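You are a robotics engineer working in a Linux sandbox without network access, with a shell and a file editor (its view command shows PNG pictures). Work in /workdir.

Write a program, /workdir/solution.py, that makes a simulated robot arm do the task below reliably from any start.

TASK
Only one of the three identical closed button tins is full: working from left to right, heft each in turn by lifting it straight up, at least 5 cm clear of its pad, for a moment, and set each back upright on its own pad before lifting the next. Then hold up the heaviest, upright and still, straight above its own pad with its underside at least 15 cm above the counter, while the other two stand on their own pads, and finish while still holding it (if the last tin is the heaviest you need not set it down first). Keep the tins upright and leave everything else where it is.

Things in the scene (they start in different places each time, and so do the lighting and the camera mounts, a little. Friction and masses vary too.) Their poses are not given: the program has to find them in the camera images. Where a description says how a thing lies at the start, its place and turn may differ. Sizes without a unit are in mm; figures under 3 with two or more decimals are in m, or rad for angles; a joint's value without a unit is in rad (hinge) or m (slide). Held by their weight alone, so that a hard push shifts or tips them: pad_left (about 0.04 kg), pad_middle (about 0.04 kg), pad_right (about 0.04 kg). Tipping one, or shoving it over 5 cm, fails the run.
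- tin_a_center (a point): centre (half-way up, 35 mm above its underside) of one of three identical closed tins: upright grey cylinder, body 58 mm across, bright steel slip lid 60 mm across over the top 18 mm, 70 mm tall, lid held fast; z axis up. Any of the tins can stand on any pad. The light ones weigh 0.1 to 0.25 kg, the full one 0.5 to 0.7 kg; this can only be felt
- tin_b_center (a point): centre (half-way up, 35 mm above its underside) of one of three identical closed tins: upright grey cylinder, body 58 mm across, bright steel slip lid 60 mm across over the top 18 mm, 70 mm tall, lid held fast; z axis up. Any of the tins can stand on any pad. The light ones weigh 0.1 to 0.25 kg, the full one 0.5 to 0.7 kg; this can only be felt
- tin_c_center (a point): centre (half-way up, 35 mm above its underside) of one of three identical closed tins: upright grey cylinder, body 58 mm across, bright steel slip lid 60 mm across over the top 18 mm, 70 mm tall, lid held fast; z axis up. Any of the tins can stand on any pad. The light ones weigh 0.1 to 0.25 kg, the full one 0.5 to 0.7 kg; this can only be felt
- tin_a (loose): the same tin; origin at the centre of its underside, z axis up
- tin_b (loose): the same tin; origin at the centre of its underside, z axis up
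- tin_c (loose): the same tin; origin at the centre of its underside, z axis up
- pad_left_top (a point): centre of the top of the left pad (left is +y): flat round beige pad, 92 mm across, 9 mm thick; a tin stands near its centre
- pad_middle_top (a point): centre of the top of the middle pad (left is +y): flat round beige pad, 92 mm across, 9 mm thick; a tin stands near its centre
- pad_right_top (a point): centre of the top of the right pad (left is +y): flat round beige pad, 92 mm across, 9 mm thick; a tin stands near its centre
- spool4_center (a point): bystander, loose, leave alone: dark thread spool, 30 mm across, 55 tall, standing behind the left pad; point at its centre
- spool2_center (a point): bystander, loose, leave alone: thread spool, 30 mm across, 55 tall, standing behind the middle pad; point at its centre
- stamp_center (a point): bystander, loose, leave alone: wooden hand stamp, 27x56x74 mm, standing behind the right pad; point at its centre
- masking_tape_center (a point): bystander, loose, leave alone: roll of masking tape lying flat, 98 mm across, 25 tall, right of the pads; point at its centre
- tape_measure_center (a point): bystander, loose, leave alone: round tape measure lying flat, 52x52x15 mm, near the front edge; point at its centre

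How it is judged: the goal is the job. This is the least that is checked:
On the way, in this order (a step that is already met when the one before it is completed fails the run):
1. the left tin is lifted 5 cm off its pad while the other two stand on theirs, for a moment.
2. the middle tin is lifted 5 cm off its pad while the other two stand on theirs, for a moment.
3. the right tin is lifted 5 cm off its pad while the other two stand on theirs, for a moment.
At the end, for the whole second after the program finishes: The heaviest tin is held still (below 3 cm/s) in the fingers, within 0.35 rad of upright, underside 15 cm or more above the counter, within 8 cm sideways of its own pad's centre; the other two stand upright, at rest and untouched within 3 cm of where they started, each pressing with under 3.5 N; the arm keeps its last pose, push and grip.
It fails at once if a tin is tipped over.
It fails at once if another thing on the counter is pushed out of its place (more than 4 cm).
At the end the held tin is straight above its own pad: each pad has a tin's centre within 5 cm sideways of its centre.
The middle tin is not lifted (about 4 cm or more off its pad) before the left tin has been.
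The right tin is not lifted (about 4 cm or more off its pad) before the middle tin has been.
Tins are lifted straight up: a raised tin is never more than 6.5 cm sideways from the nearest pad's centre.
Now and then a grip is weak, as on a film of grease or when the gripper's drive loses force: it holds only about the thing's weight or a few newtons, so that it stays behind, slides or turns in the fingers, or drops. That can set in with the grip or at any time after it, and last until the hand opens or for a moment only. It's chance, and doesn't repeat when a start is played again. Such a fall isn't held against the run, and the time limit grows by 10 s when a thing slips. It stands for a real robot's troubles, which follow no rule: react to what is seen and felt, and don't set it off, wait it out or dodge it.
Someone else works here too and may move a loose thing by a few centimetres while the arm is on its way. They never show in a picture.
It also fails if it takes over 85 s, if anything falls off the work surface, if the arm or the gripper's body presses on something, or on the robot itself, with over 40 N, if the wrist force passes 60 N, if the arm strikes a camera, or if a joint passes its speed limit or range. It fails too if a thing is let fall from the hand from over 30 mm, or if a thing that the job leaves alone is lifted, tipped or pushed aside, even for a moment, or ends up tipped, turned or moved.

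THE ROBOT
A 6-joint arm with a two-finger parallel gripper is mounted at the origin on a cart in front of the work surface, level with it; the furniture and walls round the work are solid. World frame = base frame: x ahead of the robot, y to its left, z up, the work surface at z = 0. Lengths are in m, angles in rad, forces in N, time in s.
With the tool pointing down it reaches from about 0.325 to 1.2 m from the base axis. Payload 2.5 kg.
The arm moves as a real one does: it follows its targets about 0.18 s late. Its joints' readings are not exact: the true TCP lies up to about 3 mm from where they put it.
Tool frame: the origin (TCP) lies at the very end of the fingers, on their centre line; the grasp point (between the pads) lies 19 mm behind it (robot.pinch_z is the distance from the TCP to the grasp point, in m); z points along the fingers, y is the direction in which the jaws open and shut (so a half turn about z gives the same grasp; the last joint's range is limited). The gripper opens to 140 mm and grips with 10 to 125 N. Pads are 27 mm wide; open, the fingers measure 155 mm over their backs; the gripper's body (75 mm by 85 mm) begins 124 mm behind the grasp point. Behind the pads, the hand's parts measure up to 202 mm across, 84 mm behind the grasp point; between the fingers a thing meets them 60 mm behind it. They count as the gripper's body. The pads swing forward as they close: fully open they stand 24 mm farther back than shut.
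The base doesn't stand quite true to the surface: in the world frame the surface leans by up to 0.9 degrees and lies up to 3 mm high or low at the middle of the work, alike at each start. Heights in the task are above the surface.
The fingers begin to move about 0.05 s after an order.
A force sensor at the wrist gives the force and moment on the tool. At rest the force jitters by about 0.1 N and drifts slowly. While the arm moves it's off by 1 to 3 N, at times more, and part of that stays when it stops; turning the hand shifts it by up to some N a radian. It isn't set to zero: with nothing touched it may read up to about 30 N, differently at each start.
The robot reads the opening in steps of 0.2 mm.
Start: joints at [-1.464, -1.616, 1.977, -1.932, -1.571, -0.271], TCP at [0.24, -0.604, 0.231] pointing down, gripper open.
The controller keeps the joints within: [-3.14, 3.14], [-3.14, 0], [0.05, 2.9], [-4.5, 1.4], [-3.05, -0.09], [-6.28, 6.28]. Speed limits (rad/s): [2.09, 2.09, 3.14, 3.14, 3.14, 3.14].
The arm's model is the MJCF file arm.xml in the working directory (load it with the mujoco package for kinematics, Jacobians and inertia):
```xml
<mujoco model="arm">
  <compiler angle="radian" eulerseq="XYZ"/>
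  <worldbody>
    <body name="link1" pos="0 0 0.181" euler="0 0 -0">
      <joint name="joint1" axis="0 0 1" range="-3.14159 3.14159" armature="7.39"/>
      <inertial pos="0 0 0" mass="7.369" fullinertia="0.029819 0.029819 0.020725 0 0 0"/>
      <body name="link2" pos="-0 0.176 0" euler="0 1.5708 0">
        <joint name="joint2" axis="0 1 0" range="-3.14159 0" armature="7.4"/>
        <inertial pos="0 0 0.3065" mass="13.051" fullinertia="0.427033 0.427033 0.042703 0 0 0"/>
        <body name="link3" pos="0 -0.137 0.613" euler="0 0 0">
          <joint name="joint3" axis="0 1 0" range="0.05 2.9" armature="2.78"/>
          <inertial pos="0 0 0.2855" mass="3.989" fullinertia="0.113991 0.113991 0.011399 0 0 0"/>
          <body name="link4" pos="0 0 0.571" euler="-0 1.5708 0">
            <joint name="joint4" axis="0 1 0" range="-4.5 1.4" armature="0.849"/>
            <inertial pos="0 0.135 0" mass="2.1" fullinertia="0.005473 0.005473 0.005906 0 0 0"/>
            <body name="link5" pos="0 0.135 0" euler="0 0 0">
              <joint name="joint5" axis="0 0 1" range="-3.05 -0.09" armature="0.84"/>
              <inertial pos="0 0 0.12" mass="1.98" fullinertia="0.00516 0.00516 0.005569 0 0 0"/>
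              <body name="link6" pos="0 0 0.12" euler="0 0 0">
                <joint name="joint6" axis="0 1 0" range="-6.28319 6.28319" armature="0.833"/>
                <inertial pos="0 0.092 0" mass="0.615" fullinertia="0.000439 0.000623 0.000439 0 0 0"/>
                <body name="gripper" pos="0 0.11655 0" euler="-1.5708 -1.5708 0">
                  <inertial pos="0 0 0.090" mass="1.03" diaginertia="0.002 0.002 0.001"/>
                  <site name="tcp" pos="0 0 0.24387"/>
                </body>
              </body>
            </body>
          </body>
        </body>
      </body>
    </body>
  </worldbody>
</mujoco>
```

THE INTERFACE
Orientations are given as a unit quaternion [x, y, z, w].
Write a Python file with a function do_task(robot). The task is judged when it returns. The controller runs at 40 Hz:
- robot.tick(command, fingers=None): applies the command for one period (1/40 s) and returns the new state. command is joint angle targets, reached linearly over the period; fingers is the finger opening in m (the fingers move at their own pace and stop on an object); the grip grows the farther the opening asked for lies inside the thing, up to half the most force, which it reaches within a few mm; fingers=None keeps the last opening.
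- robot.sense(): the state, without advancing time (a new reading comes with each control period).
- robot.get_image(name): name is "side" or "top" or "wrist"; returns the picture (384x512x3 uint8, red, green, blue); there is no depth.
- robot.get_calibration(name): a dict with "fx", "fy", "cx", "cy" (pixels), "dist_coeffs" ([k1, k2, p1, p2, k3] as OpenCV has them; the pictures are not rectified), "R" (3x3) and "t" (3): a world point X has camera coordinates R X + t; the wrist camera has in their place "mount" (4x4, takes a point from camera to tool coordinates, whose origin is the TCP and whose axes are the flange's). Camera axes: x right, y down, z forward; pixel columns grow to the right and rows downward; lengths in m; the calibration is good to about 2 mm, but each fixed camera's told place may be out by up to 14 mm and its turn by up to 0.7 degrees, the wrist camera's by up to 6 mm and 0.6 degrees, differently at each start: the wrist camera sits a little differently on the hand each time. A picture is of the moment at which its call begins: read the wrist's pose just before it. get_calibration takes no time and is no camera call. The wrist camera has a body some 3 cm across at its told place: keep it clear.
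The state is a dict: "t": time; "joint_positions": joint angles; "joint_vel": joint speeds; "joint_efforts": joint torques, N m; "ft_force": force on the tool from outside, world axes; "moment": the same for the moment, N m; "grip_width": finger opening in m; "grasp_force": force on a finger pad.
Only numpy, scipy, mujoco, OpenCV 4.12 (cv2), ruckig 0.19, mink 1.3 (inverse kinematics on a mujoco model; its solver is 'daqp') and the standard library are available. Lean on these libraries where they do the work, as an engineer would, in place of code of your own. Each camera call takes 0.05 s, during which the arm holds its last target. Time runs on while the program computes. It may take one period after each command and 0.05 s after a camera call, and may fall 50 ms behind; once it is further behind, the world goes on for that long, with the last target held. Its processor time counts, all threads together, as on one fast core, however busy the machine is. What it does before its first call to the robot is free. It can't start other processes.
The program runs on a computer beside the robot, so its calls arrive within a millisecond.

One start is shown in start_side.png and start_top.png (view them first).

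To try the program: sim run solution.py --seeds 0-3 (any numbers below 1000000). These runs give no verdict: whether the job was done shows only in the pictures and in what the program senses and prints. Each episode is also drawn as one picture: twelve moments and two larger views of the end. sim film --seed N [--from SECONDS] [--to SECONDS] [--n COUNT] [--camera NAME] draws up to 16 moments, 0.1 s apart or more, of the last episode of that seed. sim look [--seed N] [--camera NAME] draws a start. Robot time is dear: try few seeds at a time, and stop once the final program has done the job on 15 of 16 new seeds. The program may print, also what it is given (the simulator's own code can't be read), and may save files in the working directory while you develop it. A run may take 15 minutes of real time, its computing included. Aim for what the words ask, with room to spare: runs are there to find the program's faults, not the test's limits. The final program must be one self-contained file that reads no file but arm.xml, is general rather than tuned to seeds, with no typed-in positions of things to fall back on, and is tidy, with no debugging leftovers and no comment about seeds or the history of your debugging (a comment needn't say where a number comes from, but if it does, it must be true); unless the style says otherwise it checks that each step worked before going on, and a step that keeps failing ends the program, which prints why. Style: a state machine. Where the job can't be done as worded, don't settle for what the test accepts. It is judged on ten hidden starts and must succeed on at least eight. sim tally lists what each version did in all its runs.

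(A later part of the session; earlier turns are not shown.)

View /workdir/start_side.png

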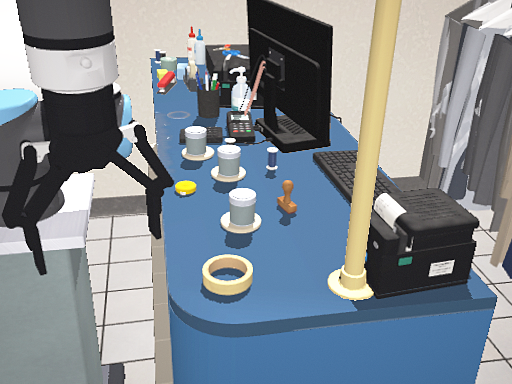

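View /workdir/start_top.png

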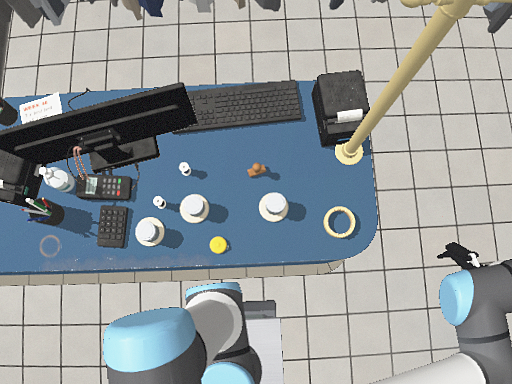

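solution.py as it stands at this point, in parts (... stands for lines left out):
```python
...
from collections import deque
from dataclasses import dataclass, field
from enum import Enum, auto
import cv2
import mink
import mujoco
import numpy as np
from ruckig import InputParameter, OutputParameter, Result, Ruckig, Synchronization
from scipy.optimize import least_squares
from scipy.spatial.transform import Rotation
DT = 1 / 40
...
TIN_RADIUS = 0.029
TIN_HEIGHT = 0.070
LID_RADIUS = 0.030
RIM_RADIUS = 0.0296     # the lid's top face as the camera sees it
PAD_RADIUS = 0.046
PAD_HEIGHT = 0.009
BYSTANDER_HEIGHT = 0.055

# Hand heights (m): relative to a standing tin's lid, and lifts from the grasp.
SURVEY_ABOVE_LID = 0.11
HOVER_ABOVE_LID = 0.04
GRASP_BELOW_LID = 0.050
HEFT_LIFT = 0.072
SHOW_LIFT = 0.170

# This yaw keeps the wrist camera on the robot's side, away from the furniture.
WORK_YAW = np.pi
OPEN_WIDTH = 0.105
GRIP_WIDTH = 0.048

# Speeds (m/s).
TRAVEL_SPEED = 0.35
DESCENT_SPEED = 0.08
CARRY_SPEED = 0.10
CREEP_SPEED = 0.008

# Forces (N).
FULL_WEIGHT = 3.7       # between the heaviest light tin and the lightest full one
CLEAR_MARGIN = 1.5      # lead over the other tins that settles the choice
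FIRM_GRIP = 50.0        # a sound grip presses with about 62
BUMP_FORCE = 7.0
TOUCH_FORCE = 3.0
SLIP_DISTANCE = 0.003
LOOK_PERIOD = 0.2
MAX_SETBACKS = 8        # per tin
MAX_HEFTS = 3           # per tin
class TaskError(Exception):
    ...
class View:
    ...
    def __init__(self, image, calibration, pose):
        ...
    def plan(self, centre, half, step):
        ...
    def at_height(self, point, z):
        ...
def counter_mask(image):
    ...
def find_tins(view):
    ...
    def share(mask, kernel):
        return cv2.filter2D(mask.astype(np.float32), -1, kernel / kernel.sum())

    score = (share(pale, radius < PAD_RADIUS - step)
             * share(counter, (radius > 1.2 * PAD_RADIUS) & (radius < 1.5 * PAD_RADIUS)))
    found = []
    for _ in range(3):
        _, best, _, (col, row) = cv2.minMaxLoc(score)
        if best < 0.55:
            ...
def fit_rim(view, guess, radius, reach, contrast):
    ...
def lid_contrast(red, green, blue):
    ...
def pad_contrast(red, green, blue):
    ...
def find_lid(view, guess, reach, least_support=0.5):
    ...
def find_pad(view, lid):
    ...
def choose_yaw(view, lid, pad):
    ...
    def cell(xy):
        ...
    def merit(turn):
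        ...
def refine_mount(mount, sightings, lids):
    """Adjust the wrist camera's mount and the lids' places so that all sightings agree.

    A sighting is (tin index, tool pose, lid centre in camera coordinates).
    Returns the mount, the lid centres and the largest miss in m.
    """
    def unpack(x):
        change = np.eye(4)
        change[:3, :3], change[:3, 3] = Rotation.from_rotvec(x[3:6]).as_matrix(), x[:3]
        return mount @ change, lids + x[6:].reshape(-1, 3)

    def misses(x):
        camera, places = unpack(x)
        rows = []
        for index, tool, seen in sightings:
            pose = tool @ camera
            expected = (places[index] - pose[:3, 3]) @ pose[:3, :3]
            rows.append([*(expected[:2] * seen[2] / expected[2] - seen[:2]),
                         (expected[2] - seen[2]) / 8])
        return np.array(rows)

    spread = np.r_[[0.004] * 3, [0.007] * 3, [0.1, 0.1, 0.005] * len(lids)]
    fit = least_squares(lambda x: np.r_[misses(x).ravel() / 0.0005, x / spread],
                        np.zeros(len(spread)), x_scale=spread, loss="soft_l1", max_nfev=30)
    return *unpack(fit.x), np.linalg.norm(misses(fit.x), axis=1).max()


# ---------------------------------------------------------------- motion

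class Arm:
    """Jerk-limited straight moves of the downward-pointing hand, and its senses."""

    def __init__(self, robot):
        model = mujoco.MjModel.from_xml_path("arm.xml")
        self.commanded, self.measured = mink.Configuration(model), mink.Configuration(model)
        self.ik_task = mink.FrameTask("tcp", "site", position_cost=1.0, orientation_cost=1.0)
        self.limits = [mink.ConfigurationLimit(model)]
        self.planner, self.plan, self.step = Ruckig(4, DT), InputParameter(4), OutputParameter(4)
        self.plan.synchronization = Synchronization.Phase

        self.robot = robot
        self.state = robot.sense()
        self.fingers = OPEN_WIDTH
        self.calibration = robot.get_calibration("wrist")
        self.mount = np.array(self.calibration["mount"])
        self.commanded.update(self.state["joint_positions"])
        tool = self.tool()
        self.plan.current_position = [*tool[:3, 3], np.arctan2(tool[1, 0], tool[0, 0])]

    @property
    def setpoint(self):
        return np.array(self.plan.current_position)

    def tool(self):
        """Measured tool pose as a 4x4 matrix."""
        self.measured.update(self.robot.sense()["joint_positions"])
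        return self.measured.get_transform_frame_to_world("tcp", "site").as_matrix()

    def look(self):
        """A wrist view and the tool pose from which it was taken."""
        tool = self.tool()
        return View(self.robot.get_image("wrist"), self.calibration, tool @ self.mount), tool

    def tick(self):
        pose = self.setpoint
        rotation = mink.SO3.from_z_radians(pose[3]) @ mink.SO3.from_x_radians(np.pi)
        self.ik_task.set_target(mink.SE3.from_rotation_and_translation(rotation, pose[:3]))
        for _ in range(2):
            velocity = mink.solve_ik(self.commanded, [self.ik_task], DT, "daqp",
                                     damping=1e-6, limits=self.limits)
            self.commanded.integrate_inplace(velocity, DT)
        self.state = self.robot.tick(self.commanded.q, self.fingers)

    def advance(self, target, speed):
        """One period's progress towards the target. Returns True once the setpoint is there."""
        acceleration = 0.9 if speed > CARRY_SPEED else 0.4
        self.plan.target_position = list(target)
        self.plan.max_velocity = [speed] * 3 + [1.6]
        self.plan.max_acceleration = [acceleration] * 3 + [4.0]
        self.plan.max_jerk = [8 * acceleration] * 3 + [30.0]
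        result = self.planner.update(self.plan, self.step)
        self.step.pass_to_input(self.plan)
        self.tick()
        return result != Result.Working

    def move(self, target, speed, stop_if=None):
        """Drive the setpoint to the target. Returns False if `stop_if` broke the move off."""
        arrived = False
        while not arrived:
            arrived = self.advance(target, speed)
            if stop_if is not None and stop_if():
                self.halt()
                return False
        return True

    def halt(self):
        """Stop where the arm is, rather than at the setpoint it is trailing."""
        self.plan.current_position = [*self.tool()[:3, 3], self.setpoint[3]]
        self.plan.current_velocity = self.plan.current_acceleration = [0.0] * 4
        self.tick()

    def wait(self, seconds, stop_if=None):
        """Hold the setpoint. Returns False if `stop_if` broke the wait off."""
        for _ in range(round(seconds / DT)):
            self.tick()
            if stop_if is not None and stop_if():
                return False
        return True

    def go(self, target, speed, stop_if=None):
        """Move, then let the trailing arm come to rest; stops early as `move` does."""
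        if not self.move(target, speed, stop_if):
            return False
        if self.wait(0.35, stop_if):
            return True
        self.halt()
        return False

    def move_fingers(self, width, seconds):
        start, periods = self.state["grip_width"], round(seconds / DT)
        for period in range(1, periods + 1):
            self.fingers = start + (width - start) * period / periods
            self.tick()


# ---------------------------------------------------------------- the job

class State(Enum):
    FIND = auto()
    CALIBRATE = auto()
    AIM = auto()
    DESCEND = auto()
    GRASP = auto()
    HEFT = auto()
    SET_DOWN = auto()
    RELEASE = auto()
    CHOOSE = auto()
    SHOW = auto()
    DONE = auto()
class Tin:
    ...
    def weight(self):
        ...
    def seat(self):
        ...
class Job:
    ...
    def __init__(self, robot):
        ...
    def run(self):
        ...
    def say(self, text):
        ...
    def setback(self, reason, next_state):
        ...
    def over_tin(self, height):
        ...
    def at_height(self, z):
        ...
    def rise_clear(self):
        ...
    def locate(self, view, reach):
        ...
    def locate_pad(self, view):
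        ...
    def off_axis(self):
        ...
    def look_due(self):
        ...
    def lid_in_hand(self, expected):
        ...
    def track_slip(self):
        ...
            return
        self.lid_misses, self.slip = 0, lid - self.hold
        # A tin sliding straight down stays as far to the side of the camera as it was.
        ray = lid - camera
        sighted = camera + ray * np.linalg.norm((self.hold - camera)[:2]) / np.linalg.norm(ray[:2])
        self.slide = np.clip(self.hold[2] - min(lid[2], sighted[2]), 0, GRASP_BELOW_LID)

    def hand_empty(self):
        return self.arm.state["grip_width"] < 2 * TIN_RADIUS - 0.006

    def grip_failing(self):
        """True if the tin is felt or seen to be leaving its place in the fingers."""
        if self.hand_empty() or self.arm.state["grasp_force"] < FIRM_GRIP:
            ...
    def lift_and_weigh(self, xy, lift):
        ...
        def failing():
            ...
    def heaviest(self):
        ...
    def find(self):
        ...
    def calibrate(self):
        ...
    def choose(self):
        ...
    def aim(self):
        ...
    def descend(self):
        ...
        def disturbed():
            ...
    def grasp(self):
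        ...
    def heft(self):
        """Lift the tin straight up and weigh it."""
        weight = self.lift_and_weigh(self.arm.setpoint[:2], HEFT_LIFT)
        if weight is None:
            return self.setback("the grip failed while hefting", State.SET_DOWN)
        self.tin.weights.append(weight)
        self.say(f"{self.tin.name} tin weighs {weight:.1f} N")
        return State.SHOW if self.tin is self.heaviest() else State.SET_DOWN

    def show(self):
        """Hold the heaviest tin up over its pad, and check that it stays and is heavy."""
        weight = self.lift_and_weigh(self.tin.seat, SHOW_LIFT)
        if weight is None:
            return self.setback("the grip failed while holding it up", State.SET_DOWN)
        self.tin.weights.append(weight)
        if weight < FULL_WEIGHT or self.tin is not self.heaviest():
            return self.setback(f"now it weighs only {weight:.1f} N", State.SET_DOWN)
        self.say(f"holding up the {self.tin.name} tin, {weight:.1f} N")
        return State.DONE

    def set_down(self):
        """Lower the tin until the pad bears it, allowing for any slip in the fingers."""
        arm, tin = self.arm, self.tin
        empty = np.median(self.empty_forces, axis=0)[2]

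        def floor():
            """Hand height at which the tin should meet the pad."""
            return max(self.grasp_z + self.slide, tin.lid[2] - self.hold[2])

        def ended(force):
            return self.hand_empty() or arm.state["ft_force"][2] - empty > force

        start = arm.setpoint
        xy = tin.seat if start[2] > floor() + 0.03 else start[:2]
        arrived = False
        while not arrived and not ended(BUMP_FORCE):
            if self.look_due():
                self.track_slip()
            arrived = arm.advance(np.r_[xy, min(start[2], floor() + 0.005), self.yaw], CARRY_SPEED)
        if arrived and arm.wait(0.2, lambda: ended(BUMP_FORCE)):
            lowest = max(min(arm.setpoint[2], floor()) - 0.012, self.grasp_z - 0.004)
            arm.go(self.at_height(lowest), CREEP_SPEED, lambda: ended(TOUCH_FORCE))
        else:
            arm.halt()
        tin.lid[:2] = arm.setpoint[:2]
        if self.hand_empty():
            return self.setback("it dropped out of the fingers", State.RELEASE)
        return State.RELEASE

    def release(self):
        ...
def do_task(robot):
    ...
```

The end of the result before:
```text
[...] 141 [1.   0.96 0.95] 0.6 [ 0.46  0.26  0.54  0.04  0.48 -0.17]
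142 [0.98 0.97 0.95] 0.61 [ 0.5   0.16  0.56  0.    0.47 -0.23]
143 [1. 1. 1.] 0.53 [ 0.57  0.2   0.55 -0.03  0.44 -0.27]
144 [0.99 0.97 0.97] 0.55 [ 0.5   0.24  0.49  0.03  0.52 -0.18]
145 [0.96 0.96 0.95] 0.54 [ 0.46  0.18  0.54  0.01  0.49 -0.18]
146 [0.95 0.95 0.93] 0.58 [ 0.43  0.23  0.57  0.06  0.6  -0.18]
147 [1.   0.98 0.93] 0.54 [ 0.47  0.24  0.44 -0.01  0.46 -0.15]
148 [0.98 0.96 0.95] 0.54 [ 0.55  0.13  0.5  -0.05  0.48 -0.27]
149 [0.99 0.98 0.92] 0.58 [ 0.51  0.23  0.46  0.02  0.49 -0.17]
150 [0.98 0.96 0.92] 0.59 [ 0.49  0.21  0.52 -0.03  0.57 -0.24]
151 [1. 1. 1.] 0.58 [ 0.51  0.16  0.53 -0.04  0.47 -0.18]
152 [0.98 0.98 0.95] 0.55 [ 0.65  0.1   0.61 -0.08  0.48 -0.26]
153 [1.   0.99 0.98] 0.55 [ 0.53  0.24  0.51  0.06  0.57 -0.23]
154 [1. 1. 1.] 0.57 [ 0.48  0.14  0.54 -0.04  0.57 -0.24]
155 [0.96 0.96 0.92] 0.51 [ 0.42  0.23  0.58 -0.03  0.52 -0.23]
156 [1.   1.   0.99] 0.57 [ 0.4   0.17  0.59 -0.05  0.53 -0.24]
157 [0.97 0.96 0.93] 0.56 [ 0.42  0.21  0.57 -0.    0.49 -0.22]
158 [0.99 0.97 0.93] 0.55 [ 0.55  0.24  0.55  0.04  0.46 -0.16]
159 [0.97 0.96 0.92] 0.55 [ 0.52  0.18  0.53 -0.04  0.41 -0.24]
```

```bash
cd /workdir; sed -i 's/if best < 0.55/if best < 0.65/' solution.py
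cat > dev/fault.py <<'E'

_F=dict(seat=1,belief=1,heft=1,show=1)
_seat=Tin.seat.fget;_sd=Job.set_down;_de=Job.descend;_gf=Job.grip_failing
def set_down(s):
    if MODE==0 and _F['seat'] and s.tin.weights:
        _F['seat']=0;p=s.tin.pad.copy();Tin.seat=property(lambda t:p+[-.025,.025]);r=_sd(s);Tin.seat=property(_seat);print('FAULT off-centre');return r
    return _sd(s)
def descend(s):
    if MODE==0 and _F['belief'] and s.tin.name=='middle':
        _F['belief']=0;s.tin.lid=s.tin.lid+[.02,-.025,0];s.arm.go(s.over_tin(.03),.3);print('FAULT stale position')
    return _de(s)
def gf(s):
    if MODE==1:
        h=s.arm.tool()[2,3]-s.grasp_z
        for k,z in (('heft',.068),('show',.16)):
            if _F[k] and h>z:
                _F[k]=0;print('FAULT drop',k);s.arm.fingers=.064;s.arm.wait(.25);s.arm.fingers=GRIP_WIDTH
    return _gf(s)
Job.set_down=set_down;Job.descend=descend;Job.grip_failing=gf
E
for m in 0 1; do (cat solution.py dev/hook.py; echo "MODE=$m"; cat dev/fault.py) > dbg.py; sim run dbg.py --seeds $((21+m)); done
```

```text
seed 21: ran (72.78 s, 1.03 s of it while the program computed)
  peaks (forces smoothed over 0.04 s; joint_speed as a share of its limit): {'wrist_N': 8.41, 'joint_speed': 0.5}
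  printed:
         0.0 CALIBRATE mount [-1.6 -0.8 -1.4] lids [ 657.1  116.7   79.2  555.   -16.2   77.3  524.8 -275.1   78.4]
         6.5 AIM lid [657.1 117.1  79.2] off-pad [ 0.2 -8.1] yaw 170
    [ 14.2 s] left tin weighs 2.0 N
    FAULT off-centre
    [ 18.1 s] left tin: it stands too far from its pad's centre
        16.6 RELEASE lid [631.7 150.   79.2] off-pad [-25.3  24.5]
        18.1 AIM lid [631.7 149.9  79.2] off-pad [-25.3  24.5] yaw 180
        21.5 GRASP hold [-0.5 -0.6 49.8] w 58.1 f 62 dF [-0.7  0.2  5.1]
    [ 25.0 s] left tin weighs 2.1 N
        22.4 HEFT slip [ 0.1  0.  -0.1] miss 0
        25.0 SET_DOWN slip [ 0.   0.  -0.1] dz 0.5 Fmax 7.5
        27.4 RELEASE lid [644.5 136.7  79.2] off-pad [-12.5  11.3]
        28.9 AIM lid [554.9 -16.4  77.3] off-pad [-5.7 -4. ] yaw 180
    FAULT stale position
    [ 31.7 s] middle tin: it moved, or the fingers bumped, on the way down
        31.7 AIM lid [554.8 -16.4  77.3] off-pad [-5.8 -4. ] yaw 180
        35.3 GRASP hold [-0.8 -0.6 50.7] w 58.1 f 62 dF [-1.3  0.8  6.8]
    [ 38.8 s] middle tin weighs 5.2 N
        36.2 HEFT slip [-0.  -0.   0.1] miss 0
        38.8 SET_DOWN slip [-0. -0. -0.] dz 0.4 Fmax 6.8
        41.3 RELEASE lid [554.2 -16.8  77.3] off-pad [-6.3 -4.4]
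        42.8 AIM lid [ 523.9 -277.2   78.4] off-pad [-1.5  2.6] yaw 180
    [ 48.7 s] right tin: the grip failed while hefting
        48.1 HEFT slip [ 0.  -0.  -0.1] miss 0
        48.7 SET_DOWN slip [ 1.1  0.  -8. ] dz -4.0 Fmax 1.7
        52.2 RELEASE lid [ 524.6 -277.7   78.4] off-pad [-0.8  2.1]
        53.7 GRASP hold [ 0.2 -0.5 49.1] w 58.1 f 62 dF [-0.6  0.5  5.2]
    [ 57.1 s] right tin weighs 1.7 N
        54.5 HEFT slip [-0.1 -0.1  0.2] miss 0
        57.1 SET_DOWN slip [ 0.1 -0.1 -0.1] dz 0.4 Fmax 8.5
        59.7 RELEASE lid [ 524.8 -278.    78.4] off-pad [-0.5  1.7]
        61.1 AIM lid [554.3 -16.9  77.3] off-pad [-6.4 -4.4] yaw 180
        65.6 GRASP hold [-0.9 -0.6 50.8] w 58.1 f 62 dF [-1.1  0.9  6.8]
    [ 70.4 s] holding up the middle tin, 5.7 N
        66.5 SHOW slip [ 0.2  0.  -0.2] miss 0
    key 81282 t 70.4 min support [77.8 81.1 82.2 82.2] pad 0.6666666666666666
seed 21 drawn, picture: /workdir/pics/film_28_21.png
1 run
seed 22: ran (75.09 s, 0.99 s of it while the program computed)
  peaks (forces smoothed over 0.04 s; joint_speed as a share of its limit): {'wrist_N': 8.5, 'joint_speed': 0.5}
  printed:
         0.0 CALIBRATE mount [ 1.7 -0.9 -5.1] lids [ 509.3  214.1   77.3  509.6  -21.6   77.1  495.4 -186.8   77.6]
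         6.4 AIM lid [510.2 215.5  77.3] off-pad [-1.2 -2.4] yaw 180
    FAULT drop heft
    [ 13.4 s] left tin: the grip failed while hefting
        11.7 HEFT slip [ 0.1  0.  -0.2] miss 0
    [ 13.5 s] left tin: it dropped out of the fingers
        13.4 SET_DOWN slip [ 0.1  0.  -0.2] dz 71.8 Fmax -0.1
        13.5 RELEASE lid [502.1 214.6  77.3] off-pad [-9.2 -3.3]
        13.9 AIM lid [502.2 214.6  77.3] off-pad [-9.1 -3.3] yaw 180
        17.9 GRASP hold [-0.3 -0.1 49.8] w 58.1 f 62 dF [-0.3 -0.1  5.3]
    [ 21.4 s] left tin weighs 1.8 N
        18.8 HEFT slip [ 0.2  0.1 -0.6] miss 0
        21.4 SET_DOWN slip [ 0.   0.  -0.1] dz 0.3 Fmax 10.1
        24.0 RELEASE lid [501.8 214.5  77.3] off-pad [-9.3 -3.3]
        25.4 AIM lid [509.6 -21.7  77.1] off-pad [-2.6 -5.5] yaw 180
    [ 33.2 s] middle tin weighs 5.8 N
        37.1 AIM lid [ 494.2 -187.7   77.6] off-pad [-4.4 -3.2] yaw 180
    [ 44.8 s] right tin weighs 2.2 N
        48.8 AIM lid [509.1 -21.7  77.1] off-pad [-3.  -5.5] yaw 180
    FAULT drop show
    [ 56.8 s] middle tin: the grip failed while holding it up
        53.8 SHOW slip [ 0.1 -0.  -0.2] miss 0
    [ 56.9 s] middle tin: it dropped out of the fingers
        56.8 SET_DOWN slip [ 0.1 -0.  -0.2] dz 169.0 Fmax -0.4
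        56.9 RELEASE lid [509.2 -21.6  77.1] off-pad [-3.  -5.5]
    [ 59.5 s] middle tin: no upright lid seen from above
        57.3 AIM lid [509.2 -21.6  77.1] off-pad [-3.  -5.5] yaw 180
    [ 61.8 s] middle tin: no upright lid seen from above
        59.5 AIM lid [509.2 -21.6  77.1] off-pad [-3.  -5.5] yaw 180
    [ 64.0 s] middle tin: no upright lid seen from above
        61.8 AIM lid [509.2 -21.6  77.1] off-pad [-3.  -5.5] yaw 180
    [ 66.2 s] middle tin: no upright lid seen from above
        64.0 AIM lid [509.2 -21.6  77.1] off-pad [-3.  -5.5] yaw 180
    [ 68.3 s] middle tin: no upright lid seen from above
        66.2 AIM lid [509.2 -21.6  77.1] off-pad [-3.  -5.5] yaw 180
    [ 70.5 s] middle tin: no upright lid seen from above
        68.3 AIM lid [509.2 -21.6  77.1] off-pad [-3.  -5.5] yaw 180
    [ 72.8 s] middle tin: no upright lid seen from above
        70.5 AIM lid [509.2 -21.6  77.1] off-pad [-3.  -5.5] yaw 180
    key 92001 t 72.75 min support [21.1 30.  32.2 32.2] pad 0.7222222222222222
    [ 72.8 s] stopped: keeps failing
seed 22 drawn, picture: /workdir/pics/film_29_22.png
1 run
```

```bash
cd /workdir; sim film --seed 22 --from 56.2 --to 57.7 --n 16 --camera wrist
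```

View /workdir/pics/film_29_22.png

```text
picture: /workdir/pics/part_3_22.png
```

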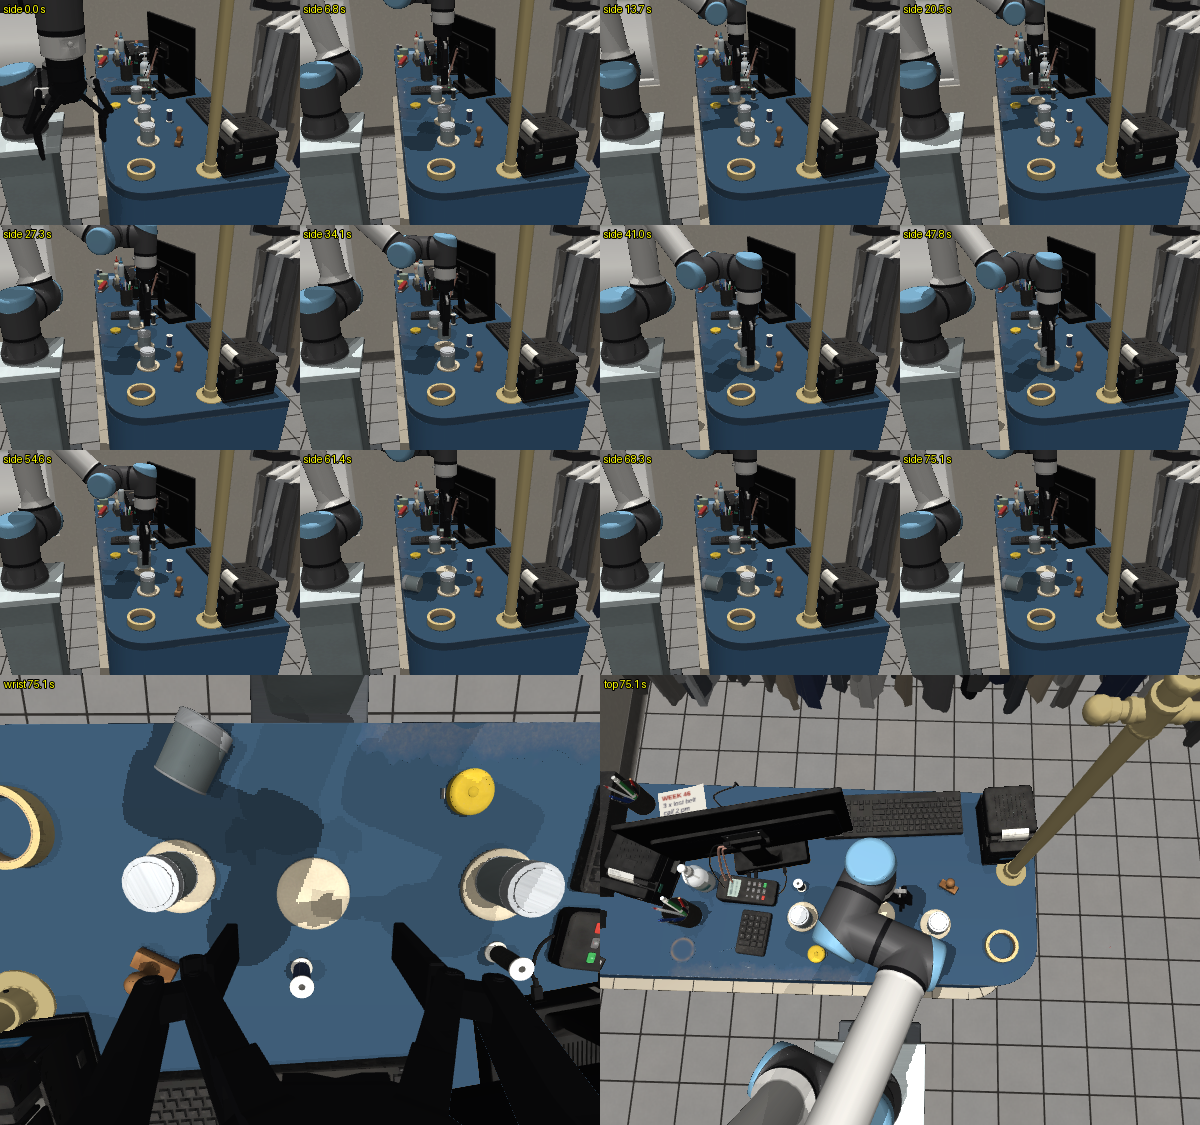

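```bash
cd /workdir; python - <<'E'
s=open('solution.py').read()
def rep(a,b):
    global s
    assert s.count(a)==1,a
    s=s.replace(a,b)
rep("SHOW_LIFT = 0.170","SHOW_LIFT = 0.165")
rep("CARRY_SPEED = 0.10\n","CARRY_SPEED = 0.10\nRESCUE_SPEED = 0.25\n")
rep("    SET_DOWN = auto()\n","    RESCUE = auto()\n    SET_DOWN = auto()\n")
rep('while hefting", State.SET_DOWN','while hefting", State.RESCUE')
rep('while holding it up", State.SET_DOWN','while holding it up", State.RESCUE')
rep('''        def floor():
            """Hand height at which the tin should meet the pad."""
            return max(self.grasp_z + self.slide, tin.lid[2] - self.hold[2])

''','')
s=s.replace("floor()","self.floor()")
rep('''    def hand_empty(self):''','''    def floor(self):
        """Hand height at which the held tin should meet its pad."""
        return max(self.grasp_z + self.slide, self.tin.lid[2] - self.hold[2])

    def hand_empty(self):''')
rep('''    def set_down(self):''','''    def rescue(self):
        """Bring a slipping tin down quickly to a height from which a fall is harmless."""
        z = self.floor() + 0.03
        if self.arm.setpoint[2] > z + 0.01:
            self.arm.move(self.at_height(z), RESCUE_SPEED, self.hand_empty)
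        return State.SET_DOWN

    def set_down(self):''')
rep("""            arrived = arm.advance(np.r_[xy, min(start[2], self.floor() + 0.005), self.yaw], CARRY_SPEED)
""","""            z = min(start[2], self.floor() + 0.005)
            arrived = arm.advance(np.r_[xy, z, self.yaw], CARRY_SPEED)
""")
rep("start[2] > self.floor() + 0.03 else","start[2] > self.floor() + 0.02 else")
open('solution.py','w').write(s)
E
awk 'length>100' solution.py; sed -n '1,60p;215,$p' solution.py
```

```text
"""Heft three tins from left to right, then hold up the heaviest.

The top camera finds the tins roughly. The wrist camera, whose mount is first
refined from views at several turns of the hand, guides each grasp and watches
the tin in the fingers. The wrist force sensor weighs and feels the set-down.

A hand pose is (x, y, z, yaw) of the TCP with the fingers pointing down.
"""
from collections import deque
from dataclasses import dataclass, field
from enum import Enum, auto

import cv2
import mink
import mujoco
import numpy as np
from ruckig import InputParameter, OutputParameter, Result, Ruckig, Synchronization
from scipy.optimize import least_squares
from scipy.spatial.transform import Rotation

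DT = 1 / 40

# Sizes of the things (m).
TIN_RADIUS = 0.029
TIN_HEIGHT = 0.070
LID_RADIUS = 0.030
RIM_RADIUS = 0.0296     # the lid's top face as the camera sees it
PAD_RADIUS = 0.046
PAD_HEIGHT = 0.009
BYSTANDER_HEIGHT = 0.055

# Hand heights (m): relative to a standing tin's lid, and lifts from the grasp.
SURVEY_ABOVE_LID = 0.11
HOVER_ABOVE_LID = 0.04
GRASP_BELOW_LID = 0.050
HEFT_LIFT = 0.072
SHOW_LIFT = 0.165

# This yaw keeps the wrist camera on the robot's side, away from the furniture.
WORK_YAW = np.pi
OPEN_WIDTH = 0.105
GRIP_WIDTH = 0.048

# Speeds (m/s).
TRAVEL_SPEED = 0.35
DESCENT_SPEED = 0.08
CARRY_SPEED = 0.10
RESCUE_SPEED = 0.25
CREEP_SPEED = 0.008

# Forces (N).
FULL_WEIGHT = 3.7       # between the heaviest light tin and the lightest full one
CLEAR_MARGIN = 1.5      # lead over the other tins that settles the choice
FIRM_GRIP = 50.0        # a sound grip presses with about 62
BUMP_FORCE = 7.0
TOUCH_FORCE = 3.0

SLIP_DISTANCE = 0.003
LOOK_PERIOD = 0.2
MAX_SETBACKS = 8        # per tin

    def merit(turn):
        rotation = Rotation.from_euler("z", WORK_YAW + turn).as_matrix()[:2, :2]
        rows, cols = cell(lid[:2] + footprint @ rotation.T).T
        return min(room[rows, cols].min(), enough) - 0.006 * abs(turn)

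    return WORK_YAW + max(np.radians(np.arange(-30, 31, 10)), key=merit)


def refine_mount(mount, sightings, lids):
    """Adjust the wrist camera's mount and the lids' places so that all sightings agree.

    A sighting is (tin index, tool pose, lid centre in camera coordinates).
    Returns the mount, the lid centres and the largest miss in m.
    """
    def unpack(x):
        change = np.eye(4)
        change[:3, :3], change[:3, 3] = Rotation.from_rotvec(x[3:6]).as_matrix(), x[:3]
        return mount @ change, lids + x[6:].reshape(-1, 3)

    def misses(x):
        camera, places = unpack(x)
        rows = []
        for index, tool, seen in sightings:
            pose = tool @ camera
            expected = (places[index] - pose[:3, 3]) @ pose[:3, :3]
            rows.append([*(expected[:2] * seen[2] / expected[2] - seen[:2]),
                         (expected[2] - seen[2]) / 8])
        return np.array(rows)

    spread = np.r_[[0.004] * 3, [0.007] * 3, [0.1, 0.1, 0.005] * len(lids)]
    fit = least_squares(lambda x: np.r_[misses(x).ravel() / 0.0005, x / spread],
                        np.zeros(len(spread)), x_scale=spread, loss="soft_l1", max_nfev=30)
    return *unpack(fit.x), np.linalg.norm(misses(fit.x), axis=1).max()


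# ---------------------------------------------------------------- motion

class Arm:
    """Jerk-limited straight moves of the downward-pointing hand, and its senses."""

    def __init__(self, robot):
        model = mujoco.MjModel.from_xml_path("arm.xml")
        self.commanded, self.measured = mink.Configuration(model), mink.Configuration(model)
        self.ik_task = mink.FrameTask("tcp", "site", position_cost=1.0, orientation_cost=1.0)
        self.limits = [mink.ConfigurationLimit(model)]
        self.planner, self.plan, self.step = Ruckig(4, DT), InputParameter(4), OutputParameter(4)
        self.plan.synchronization = Synchronization.Phase

        self.robot = robot
        self.state = robot.sense()
        self.fingers = OPEN_WIDTH
        self.calibration = robot.get_calibration("wrist")
        self.mount = np.array(self.calibration["mount"])
        self.commanded.update(self.state["joint_positions"])
        tool = self.tool()
        self.plan.current_position = [*tool[:3, 3], np.arctan2(tool[1, 0], tool[0, 0])]

    @property
    def setpoint(self):
        return np.array(self.plan.current_position)

    def tool(self):
        """Measured tool pose as a 4x4 matrix."""
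        self.measured.update(self.robot.sense()["joint_positions"])
        return self.measured.get_transform_frame_to_world("tcp", "site").as_matrix()

    def look(self):
        """A wrist view and the tool pose from which it was taken."""
        tool = self.tool()
        return View(self.robot.get_image("wrist"), self.calibration, tool @ self.mount), tool

    def tick(self):
        pose = self.setpoint
        rotation = mink.SO3.from_z_radians(pose[3]) @ mink.SO3.from_x_radians(np.pi)
        self.ik_task.set_target(mink.SE3.from_rotation_and_translation(rotation, pose[:3]))
        for _ in range(2):
            velocity = mink.solve_ik(self.commanded, [self.ik_task], DT, "daqp",
                                     damping=1e-6, limits=self.limits)
            self.commanded.integrate_inplace(velocity, DT)
        self.state = self.robot.tick(self.commanded.q, self.fingers)

    def advance(self, target, speed):
        """One period's progress towards the target. Returns True once the setpoint is there."""
        acceleration = 0.9 if speed > CARRY_SPEED else 0.4
        self.plan.target_position = list(target)
        self.plan.max_velocity = [speed] * 3 + [1.6]
        self.plan.max_acceleration = [acceleration] * 3 + [4.0]
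        self.plan.max_jerk = [8 * acceleration] * 3 + [30.0]
        result = self.planner.update(self.plan, self.step)
        self.step.pass_to_input(self.plan)
        self.tick()
        return result != Result.Working

    def move(self, target, speed, stop_if=None):
        """Drive the setpoint to the target. Returns False if `stop_if` broke the move off."""
        arrived = False
        while not arrived:
            arrived = self.advance(target, speed)
            if stop_if is not None and stop_if():
                self.halt()
                return False
        return True

    def halt(self):
        """Stop where the arm is, rather than at the setpoint it is trailing."""
        self.plan.current_position = [*self.tool()[:3, 3], self.setpoint[3]]
        self.plan.current_velocity = self.plan.current_acceleration = [0.0] * 4
        self.tick()

    def wait(self, seconds, stop_if=None):
        """Hold the setpoint. Returns False if `stop_if` broke the wait off."""
        for _ in range(round(seconds / DT)):
            self.tick()
            if stop_if is not None and stop_if():
                return False
        return True

    def go(self, target, speed, stop_if=None):
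        """Move, then let the trailing arm come to rest; stops early as `move` does."""
        if not self.move(target, speed, stop_if):
            return False
        if self.wait(0.35, stop_if):
            return True
        self.halt()
        return False

    def move_fingers(self, width, seconds):
        start, periods = self.state["grip_width"], round(seconds / DT)
        for period in range(1, periods + 1):
            self.fingers = start + (width - start) * period / periods
            self.tick()


# ---------------------------------------------------------------- the job

class State(Enum):
    FIND = auto()
    CALIBRATE = auto()
    AIM = auto()
    DESCEND = auto()
    GRASP = auto()
    HEFT = auto()
    RESCUE = auto()
    SET_DOWN = auto()
    RELEASE = auto()
    CHOOSE = auto()
    SHOW = auto()
    DONE = auto()


@dataclass
class Tin:
    name: str
    lid: np.ndarray                 # centre of the lid's top when the tin stands on its pad
    pad: np.ndarray = None          # xy of its pad
    weights: list = field(default_factory=list)
    setbacks: list = field(default_factory=list)

    @property
    def weight(self):
        return np.mean(self.weights)

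    @property
    def seat(self):
        """The xy nearest to the tin's own at which its base is wholly on the pad."""
        offset = self.lid[:2] - self.pad
        slack = PAD_RADIUS - TIN_RADIUS
        return self.pad + offset * slack / max(np.linalg.norm(offset), slack)


class Job:
    """State machine: each state is the method of that name and returns the next state."""

    def __init__(self, robot):
        self.arm = Arm(robot)
        self.robot = robot
        self.tins = []
        self.tin = None             # the tin being worked on
        self.yaw = WORK_YAW
        self.grasp_z = None         # hand height at which the held tin stood
        self.empty_forces = deque(maxlen=80)    # latest readings with nothing in the fingers
        self.hold = None            # lid relative to the TCP when grasped
        self.slip = np.zeros(3)     # how far the lid has moved in the hand since
        self.slide = 0.0            # the most by which the tin may have sunk in the fingers
        self.lid_misses = 0
        self.last_look = -np.inf

    def run(self):
        state = State.FIND
        while state is not State.DONE:
            if state in (State.AIM, State.DESCEND) and len(self.tin.setbacks) > MAX_SETBACKS:
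                raise TaskError(f"the {self.tin.name} tin keeps failing: {self.tin.setbacks[-1]}")
            state = getattr(self, state.name.lower())()

    # ---- helpers

    def say(self, text):
        print(f"[{self.arm.state['t']:5.1f} s] {text}")

    def setback(self, reason, next_state):
        """Report a failed step and count it against the current tin."""
        self.say(f"{self.tin.name} tin: {reason}")
        self.tin.setbacks.append(reason)
        return next_state

    def over_tin(self, height):
        return np.r_[self.tin.lid + [0, 0, height], self.yaw]

    def at_height(self, z):
        pose = self.arm.setpoint
        pose[2] = z
        return pose

    def rise_clear(self):
        """Go straight up until the open fingers are above the tins."""
        z = self.tin.lid[2] + HOVER_ABOVE_LID
        if self.arm.setpoint[2] < z - 0.01:
            self.arm.move(self.at_height(z), TRAVEL_SPEED / 2)

    def locate(self, view, reach):
        """Update the standing tin's xy from a view. Returns False if it is not seen."""
        lid = find_lid(view, self.tin.lid, reach)
        if lid is None or abs(lid[2] - self.tin.lid[2]) > 0.02:
            return False
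        self.tin.lid = view.at_height(lid, self.tin.lid[2])
        return True

    def locate_pad(self, view):
        pad = find_pad(view, self.tin.lid)
        if pad is not None:
            self.tin.pad = pad

    def off_axis(self):
        return np.linalg.norm(self.tin.lid[:2] - self.arm.setpoint[:2])

    def look_due(self):
        if self.arm.state["t"] - self.last_look < LOOK_PERIOD:
            return False
        self.last_look = self.arm.state["t"]
        return True

    def lid_in_hand(self, expected):
        """Places of the held lid (None if unseen) and of the camera, relative to the TCP."""
        view, tool = self.arm.look()
        lid = find_lid(view, tool[:3, 3] + expected, 0.02)
        return None if lid is None else lid - tool[:3, 3], view.origin - tool[:3, 3]

    def track_slip(self):
        lid, camera = self.lid_in_hand(self.hold - [0, 0, self.slide])
        if lid is None:
            self.lid_misses += 1
            return
        self.lid_misses, self.slip = 0, lid - self.hold
        # A tin sliding straight down stays as far to the side of the camera as it was.
        ray = lid - camera
        sighted = camera + ray * np.linalg.norm((self.hold - camera)[:2]) / np.linalg.norm(ray[:2])
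        self.slide = np.clip(self.hold[2] - min(lid[2], sighted[2]), 0, GRASP_BELOW_LID)

    def floor(self):
        """Hand height at which the held tin should meet its pad."""
        return max(self.grasp_z + self.slide, self.tin.lid[2] - self.hold[2])

    def hand_empty(self):
        return self.arm.state["grip_width"] < 2 * TIN_RADIUS - 0.006

    def grip_failing(self):
        """True if the tin is felt or seen to be leaving its place in the fingers."""
        if self.hand_empty() or self.arm.state["grasp_force"] < FIRM_GRIP:
            return True
        if self.look_due():
            self.track_slip()
        return self.lid_misses >= 2 or np.linalg.norm(self.slip) > SLIP_DISTANCE

    def lift_and_weigh(self, xy, lift):
        """Raise the tin and hold it still. Returns its weight, or None if the grip fails."""
        arm = self.arm
        readings = deque(maxlen=50)

        def failing():
            readings.append(arm.state["ft_force"][2])
            return self.grip_failing()

        target = np.r_[xy, self.grasp_z + lift, self.yaw]
        if not (arm.go(target, CARRY_SPEED, failing) and arm.wait(0.5, failing)):
            return None
        self.track_slip()
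        if self.lid_misses or failing():
            return None
        return np.median(self.empty_forces, axis=0)[2] - np.median(readings)

    def heaviest(self):
        """The full tin, once all are hefted and their weights leave no doubt."""
        if not all(tin.weights for tin in self.tins):
            return None
        _, second, first = sorted(self.tins, key=lambda tin: tin.weight)
        lead = first.weight - second.weight
        if lead > CLEAR_MARGIN and first.weight > FULL_WEIGHT:
            return first
        return None

    # ---- states

    def find(self):
        """Find the three tins in the top camera."""
        calibration = self.robot.get_calibration("top")
        pose = np.eye(4)
        pose[:3, :3], pose[:3, 3] = calibration["R"].T, -calibration["R"].T @ calibration["t"]
        for _ in range(3):
            places = find_tins(View(self.robot.get_image("top"), calibration, pose))
            if places is not None:
                self.tins = [Tin(name, np.r_[xy, PAD_HEIGHT + TIN_HEIGHT])
                             for name, xy in zip(("left", "middle", "right"), places)]
                return State.CALIBRATE
            self.arm.wait(0.3)
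        raise TaskError("the top camera does not show three tins on pads")

    def calibrate(self):
        """Look at the lids from several turns of the hand to refine the camera's mount."""
        arm = self.arm
        lids = np.array([tin.lid for tin in self.tins])
        station = lids[1] + [0, 0, SURVEY_ABOVE_LID]
        views = []
        for turn in np.radians([-180, -90, 0, -60, -150, -30, -120]):
            arm.go(np.r_[station, WORK_YAW + turn], TRAVEL_SPEED)
            view, tool = arm.look()
            found = [find_lid(view, guess, 0.05, least_support=0.75) for guess in lids]
            views.append([(index, tool, (lid - view.origin) @ view.pose[:3, :3])
                          for index, lid in enumerate(found) if lid is not None])
            sightings = sum(views, [])
            repeats = len(sightings) - len({index for index, _, _ in sightings})
            if len(views) < 3 or repeats < 2:
                continue
            mount, places, miss = refine_mount(arm.mount, sightings, lids)
            if miss < 0.002 and np.linalg.norm(mount[:3, 3] - arm.mount[:3, 3]) < 0.013:
                arm.mount = mount
                for tin, place in zip(self.tins, places):
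                    tin.lid = place
                return State.CHOOSE
            self.say("the views of the lids disagree, so the oldest is replaced")
            del views[0]
        raise TaskError("the wrist camera gives no consistent views of the lids")

    def choose(self):
        """Next tin: left to right, then the heaviest, or a second heft if in doubt."""
        waiting = [tin for tin in self.tins if not tin.weights]
        self.tin = waiting[0] if waiting else self.heaviest()
        if self.tin is None:
            self.tin = min(self.tins, key=lambda tin: (len(tin.weights), -tin.weight))
            if len(self.tin.weights) >= MAX_HEFTS:
                raise TaskError("no tin is clearly heavier than the others")
        self.yaw = WORK_YAW
        return State.AIM

    def aim(self):
        """Hover over the tin, find it and its pad, and turn the jaws clear of its neighbours."""
        tin = self.tin
        self.rise_clear()
        self.arm.go(self.over_tin(HOVER_ABOVE_LID), TRAVEL_SPEED)
        view, _ = self.arm.look()
        if not self.locate(view, 0.06):
            self.arm.go(self.over_tin(SURVEY_ABOVE_LID), TRAVEL_SPEED)
            self.locate(self.arm.look()[0], 0.07)
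            return self.setback("no upright lid seen from above", State.AIM)
        if self.off_axis() > 0.015:
            return self.setback("not where it was last seen", State.AIM)
        self.locate_pad(view)
        if tin.pad is None:
            self.yaw = WORK_YAW + 0.4 * (-1) ** len(tin.setbacks)
            return self.setback("its pad is not seen", State.AIM)
        self.yaw = choose_yaw(view, tin.lid, tin.pad)
        self.arm.move(self.over_tin(HOVER_ABOVE_LID - 0.01), TRAVEL_SPEED)
        return State.DESCEND

    def descend(self):
        """Lower the open fingers round the tin, watching it and feeling for a bump."""
        arm = self.arm
        arm.wait(0.1)
        free = arm.state["ft_force"]

        def disturbed():
            if np.linalg.norm(arm.state["ft_force"] - free) > BUMP_FORCE:
                return True
            self.empty_forces.append(arm.state["ft_force"])
            if self.look_due():
                self.locate(arm.look()[0], 0.05)
            return self.off_axis() > 0.01

        for _ in range(3):
            if not arm.go(self.over_tin(-GRASP_BELOW_LID), DESCENT_SPEED, disturbed):
                return self.setback("it moved, or the fingers bumped, on the way down", State.AIM)
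            if not self.locate(arm.look()[0], 0.03) or self.off_axis() > 0.01:
                break
            if self.off_axis() < 0.002:
                return State.GRASP
        return self.setback("it is not centred between the fingers", State.AIM)

    def grasp(self):
        """Close gently on the tin and note where it sits in the hand."""
        arm = self.arm
        arm.move_fingers(0.07, 0.2)
        arm.wait(0.05)
        arm.move_fingers(GRIP_WIDTH, 0.35)
        arm.wait(0.2)
        self.grasp_z = arm.setpoint[2]
        self.slip, self.slide, self.lid_misses = np.zeros(3), 0.0, 0
        self.hold, _ = self.lid_in_hand(np.array([0, 0, GRASP_BELOW_LID]))
        if (abs(arm.state["grip_width"] - 2 * TIN_RADIUS) > 0.005
                or arm.state["grasp_force"] < FIRM_GRIP):
            return self.setback("no firm grip", State.RELEASE)
        if self.hold is None or np.linalg.norm(self.hold[:2]) > 0.008:
            return self.setback("not seen centred in the fingers", State.RELEASE)
        return State.SHOW if self.tin is self.heaviest() else State.HEFT

    def heft(self):
        """Lift the tin straight up and weigh it."""
        weight = self.lift_and_weigh(self.arm.setpoint[:2], HEFT_LIFT)
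        if weight is None:
            return self.setback("the grip failed while hefting", State.RESCUE)
        self.tin.weights.append(weight)
        self.say(f"{self.tin.name} tin weighs {weight:.1f} N")
        return State.SHOW if self.tin is self.heaviest() else State.SET_DOWN

    def show(self):
        """Hold the heaviest tin up over its pad, and check that it stays and is heavy."""
        weight = self.lift_and_weigh(self.tin.seat, SHOW_LIFT)
        if weight is None:
            return self.setback("the grip failed while holding it up", State.RESCUE)
        self.tin.weights.append(weight)
        if weight < FULL_WEIGHT or self.tin is not self.heaviest():
            return self.setback(f"now it weighs only {weight:.1f} N", State.SET_DOWN)
        self.say(f"holding up the {self.tin.name} tin, {weight:.1f} N")
        return State.DONE

    def rescue(self):
        """Bring a slipping tin down quickly to a height from which a fall is harmless."""
        z = self.floor() + 0.03
        if self.arm.setpoint[2] > z + 0.01:
            self.arm.move(self.at_height(z), RESCUE_SPEED, self.hand_empty)
        return State.SET_DOWN

    def set_down(self):
        """Lower the tin until the pad bears it, allowing for any slip in the fingers."""
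        arm, tin = self.arm, self.tin
        empty = np.median(self.empty_forces, axis=0)[2]

        def ended(force):
            return self.hand_empty() or arm.state["ft_force"][2] - empty > force

        start = arm.setpoint
        xy = tin.seat if start[2] > self.floor() + 0.02 else start[:2]
        arrived = False
        while not arrived and not ended(BUMP_FORCE):
            if self.look_due():
                self.track_slip()
            z = min(start[2], self.floor() + 0.005)
            arrived = arm.advance(np.r_[xy, z, self.yaw], CARRY_SPEED)
        if arrived and arm.wait(0.2, lambda: ended(BUMP_FORCE)):
            lowest = max(min(arm.setpoint[2], self.floor()) - 0.012, self.grasp_z - 0.004)
            arm.go(self.at_height(lowest), CREEP_SPEED, lambda: ended(TOUCH_FORCE))
        else:
            arm.halt()
        tin.lid[:2] = arm.setpoint[:2]
        if self.hand_empty():
            return self.setback("it dropped out of the fingers", State.RELEASE)
        return State.RELEASE

    def release(self):
        """Open, then grip afresh if the tin is still wanted, else back off and check it."""
        arm, tin = self.arm, self.tin
        arm.move_fingers(0.068, 0.2)
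        arm.fingers = OPEN_WIDTH
        if arm.wait(1.5, lambda: arm.state["grip_width"] > OPEN_WIDTH - 0.005):
            raise TaskError("the fingers do not open")
        if not tin.weights or tin is self.heaviest():
            in_place = self.locate(arm.look()[0], 0.04) and self.off_axis() < 0.008
            return State.DESCEND if in_place else State.AIM
        self.rise_clear()
        arm.wait(0.2)
        view, _ = arm.look()
        if not self.locate(view, 0.06):
            return self.setback("not seen standing after the release", State.AIM)
        self.locate_pad(view)
        if np.linalg.norm(tin.lid[:2] - tin.seat) > 0.006:
            return self.setback("it stands too far from its pad's centre", State.AIM)
        return State.CHOOSE


def do_task(robot):
    cv2.setNumThreads(1)
    job = Job(robot)
    try:
        job.run()
    except TaskError as error:
        job.say(f"stopped: {error}")
```

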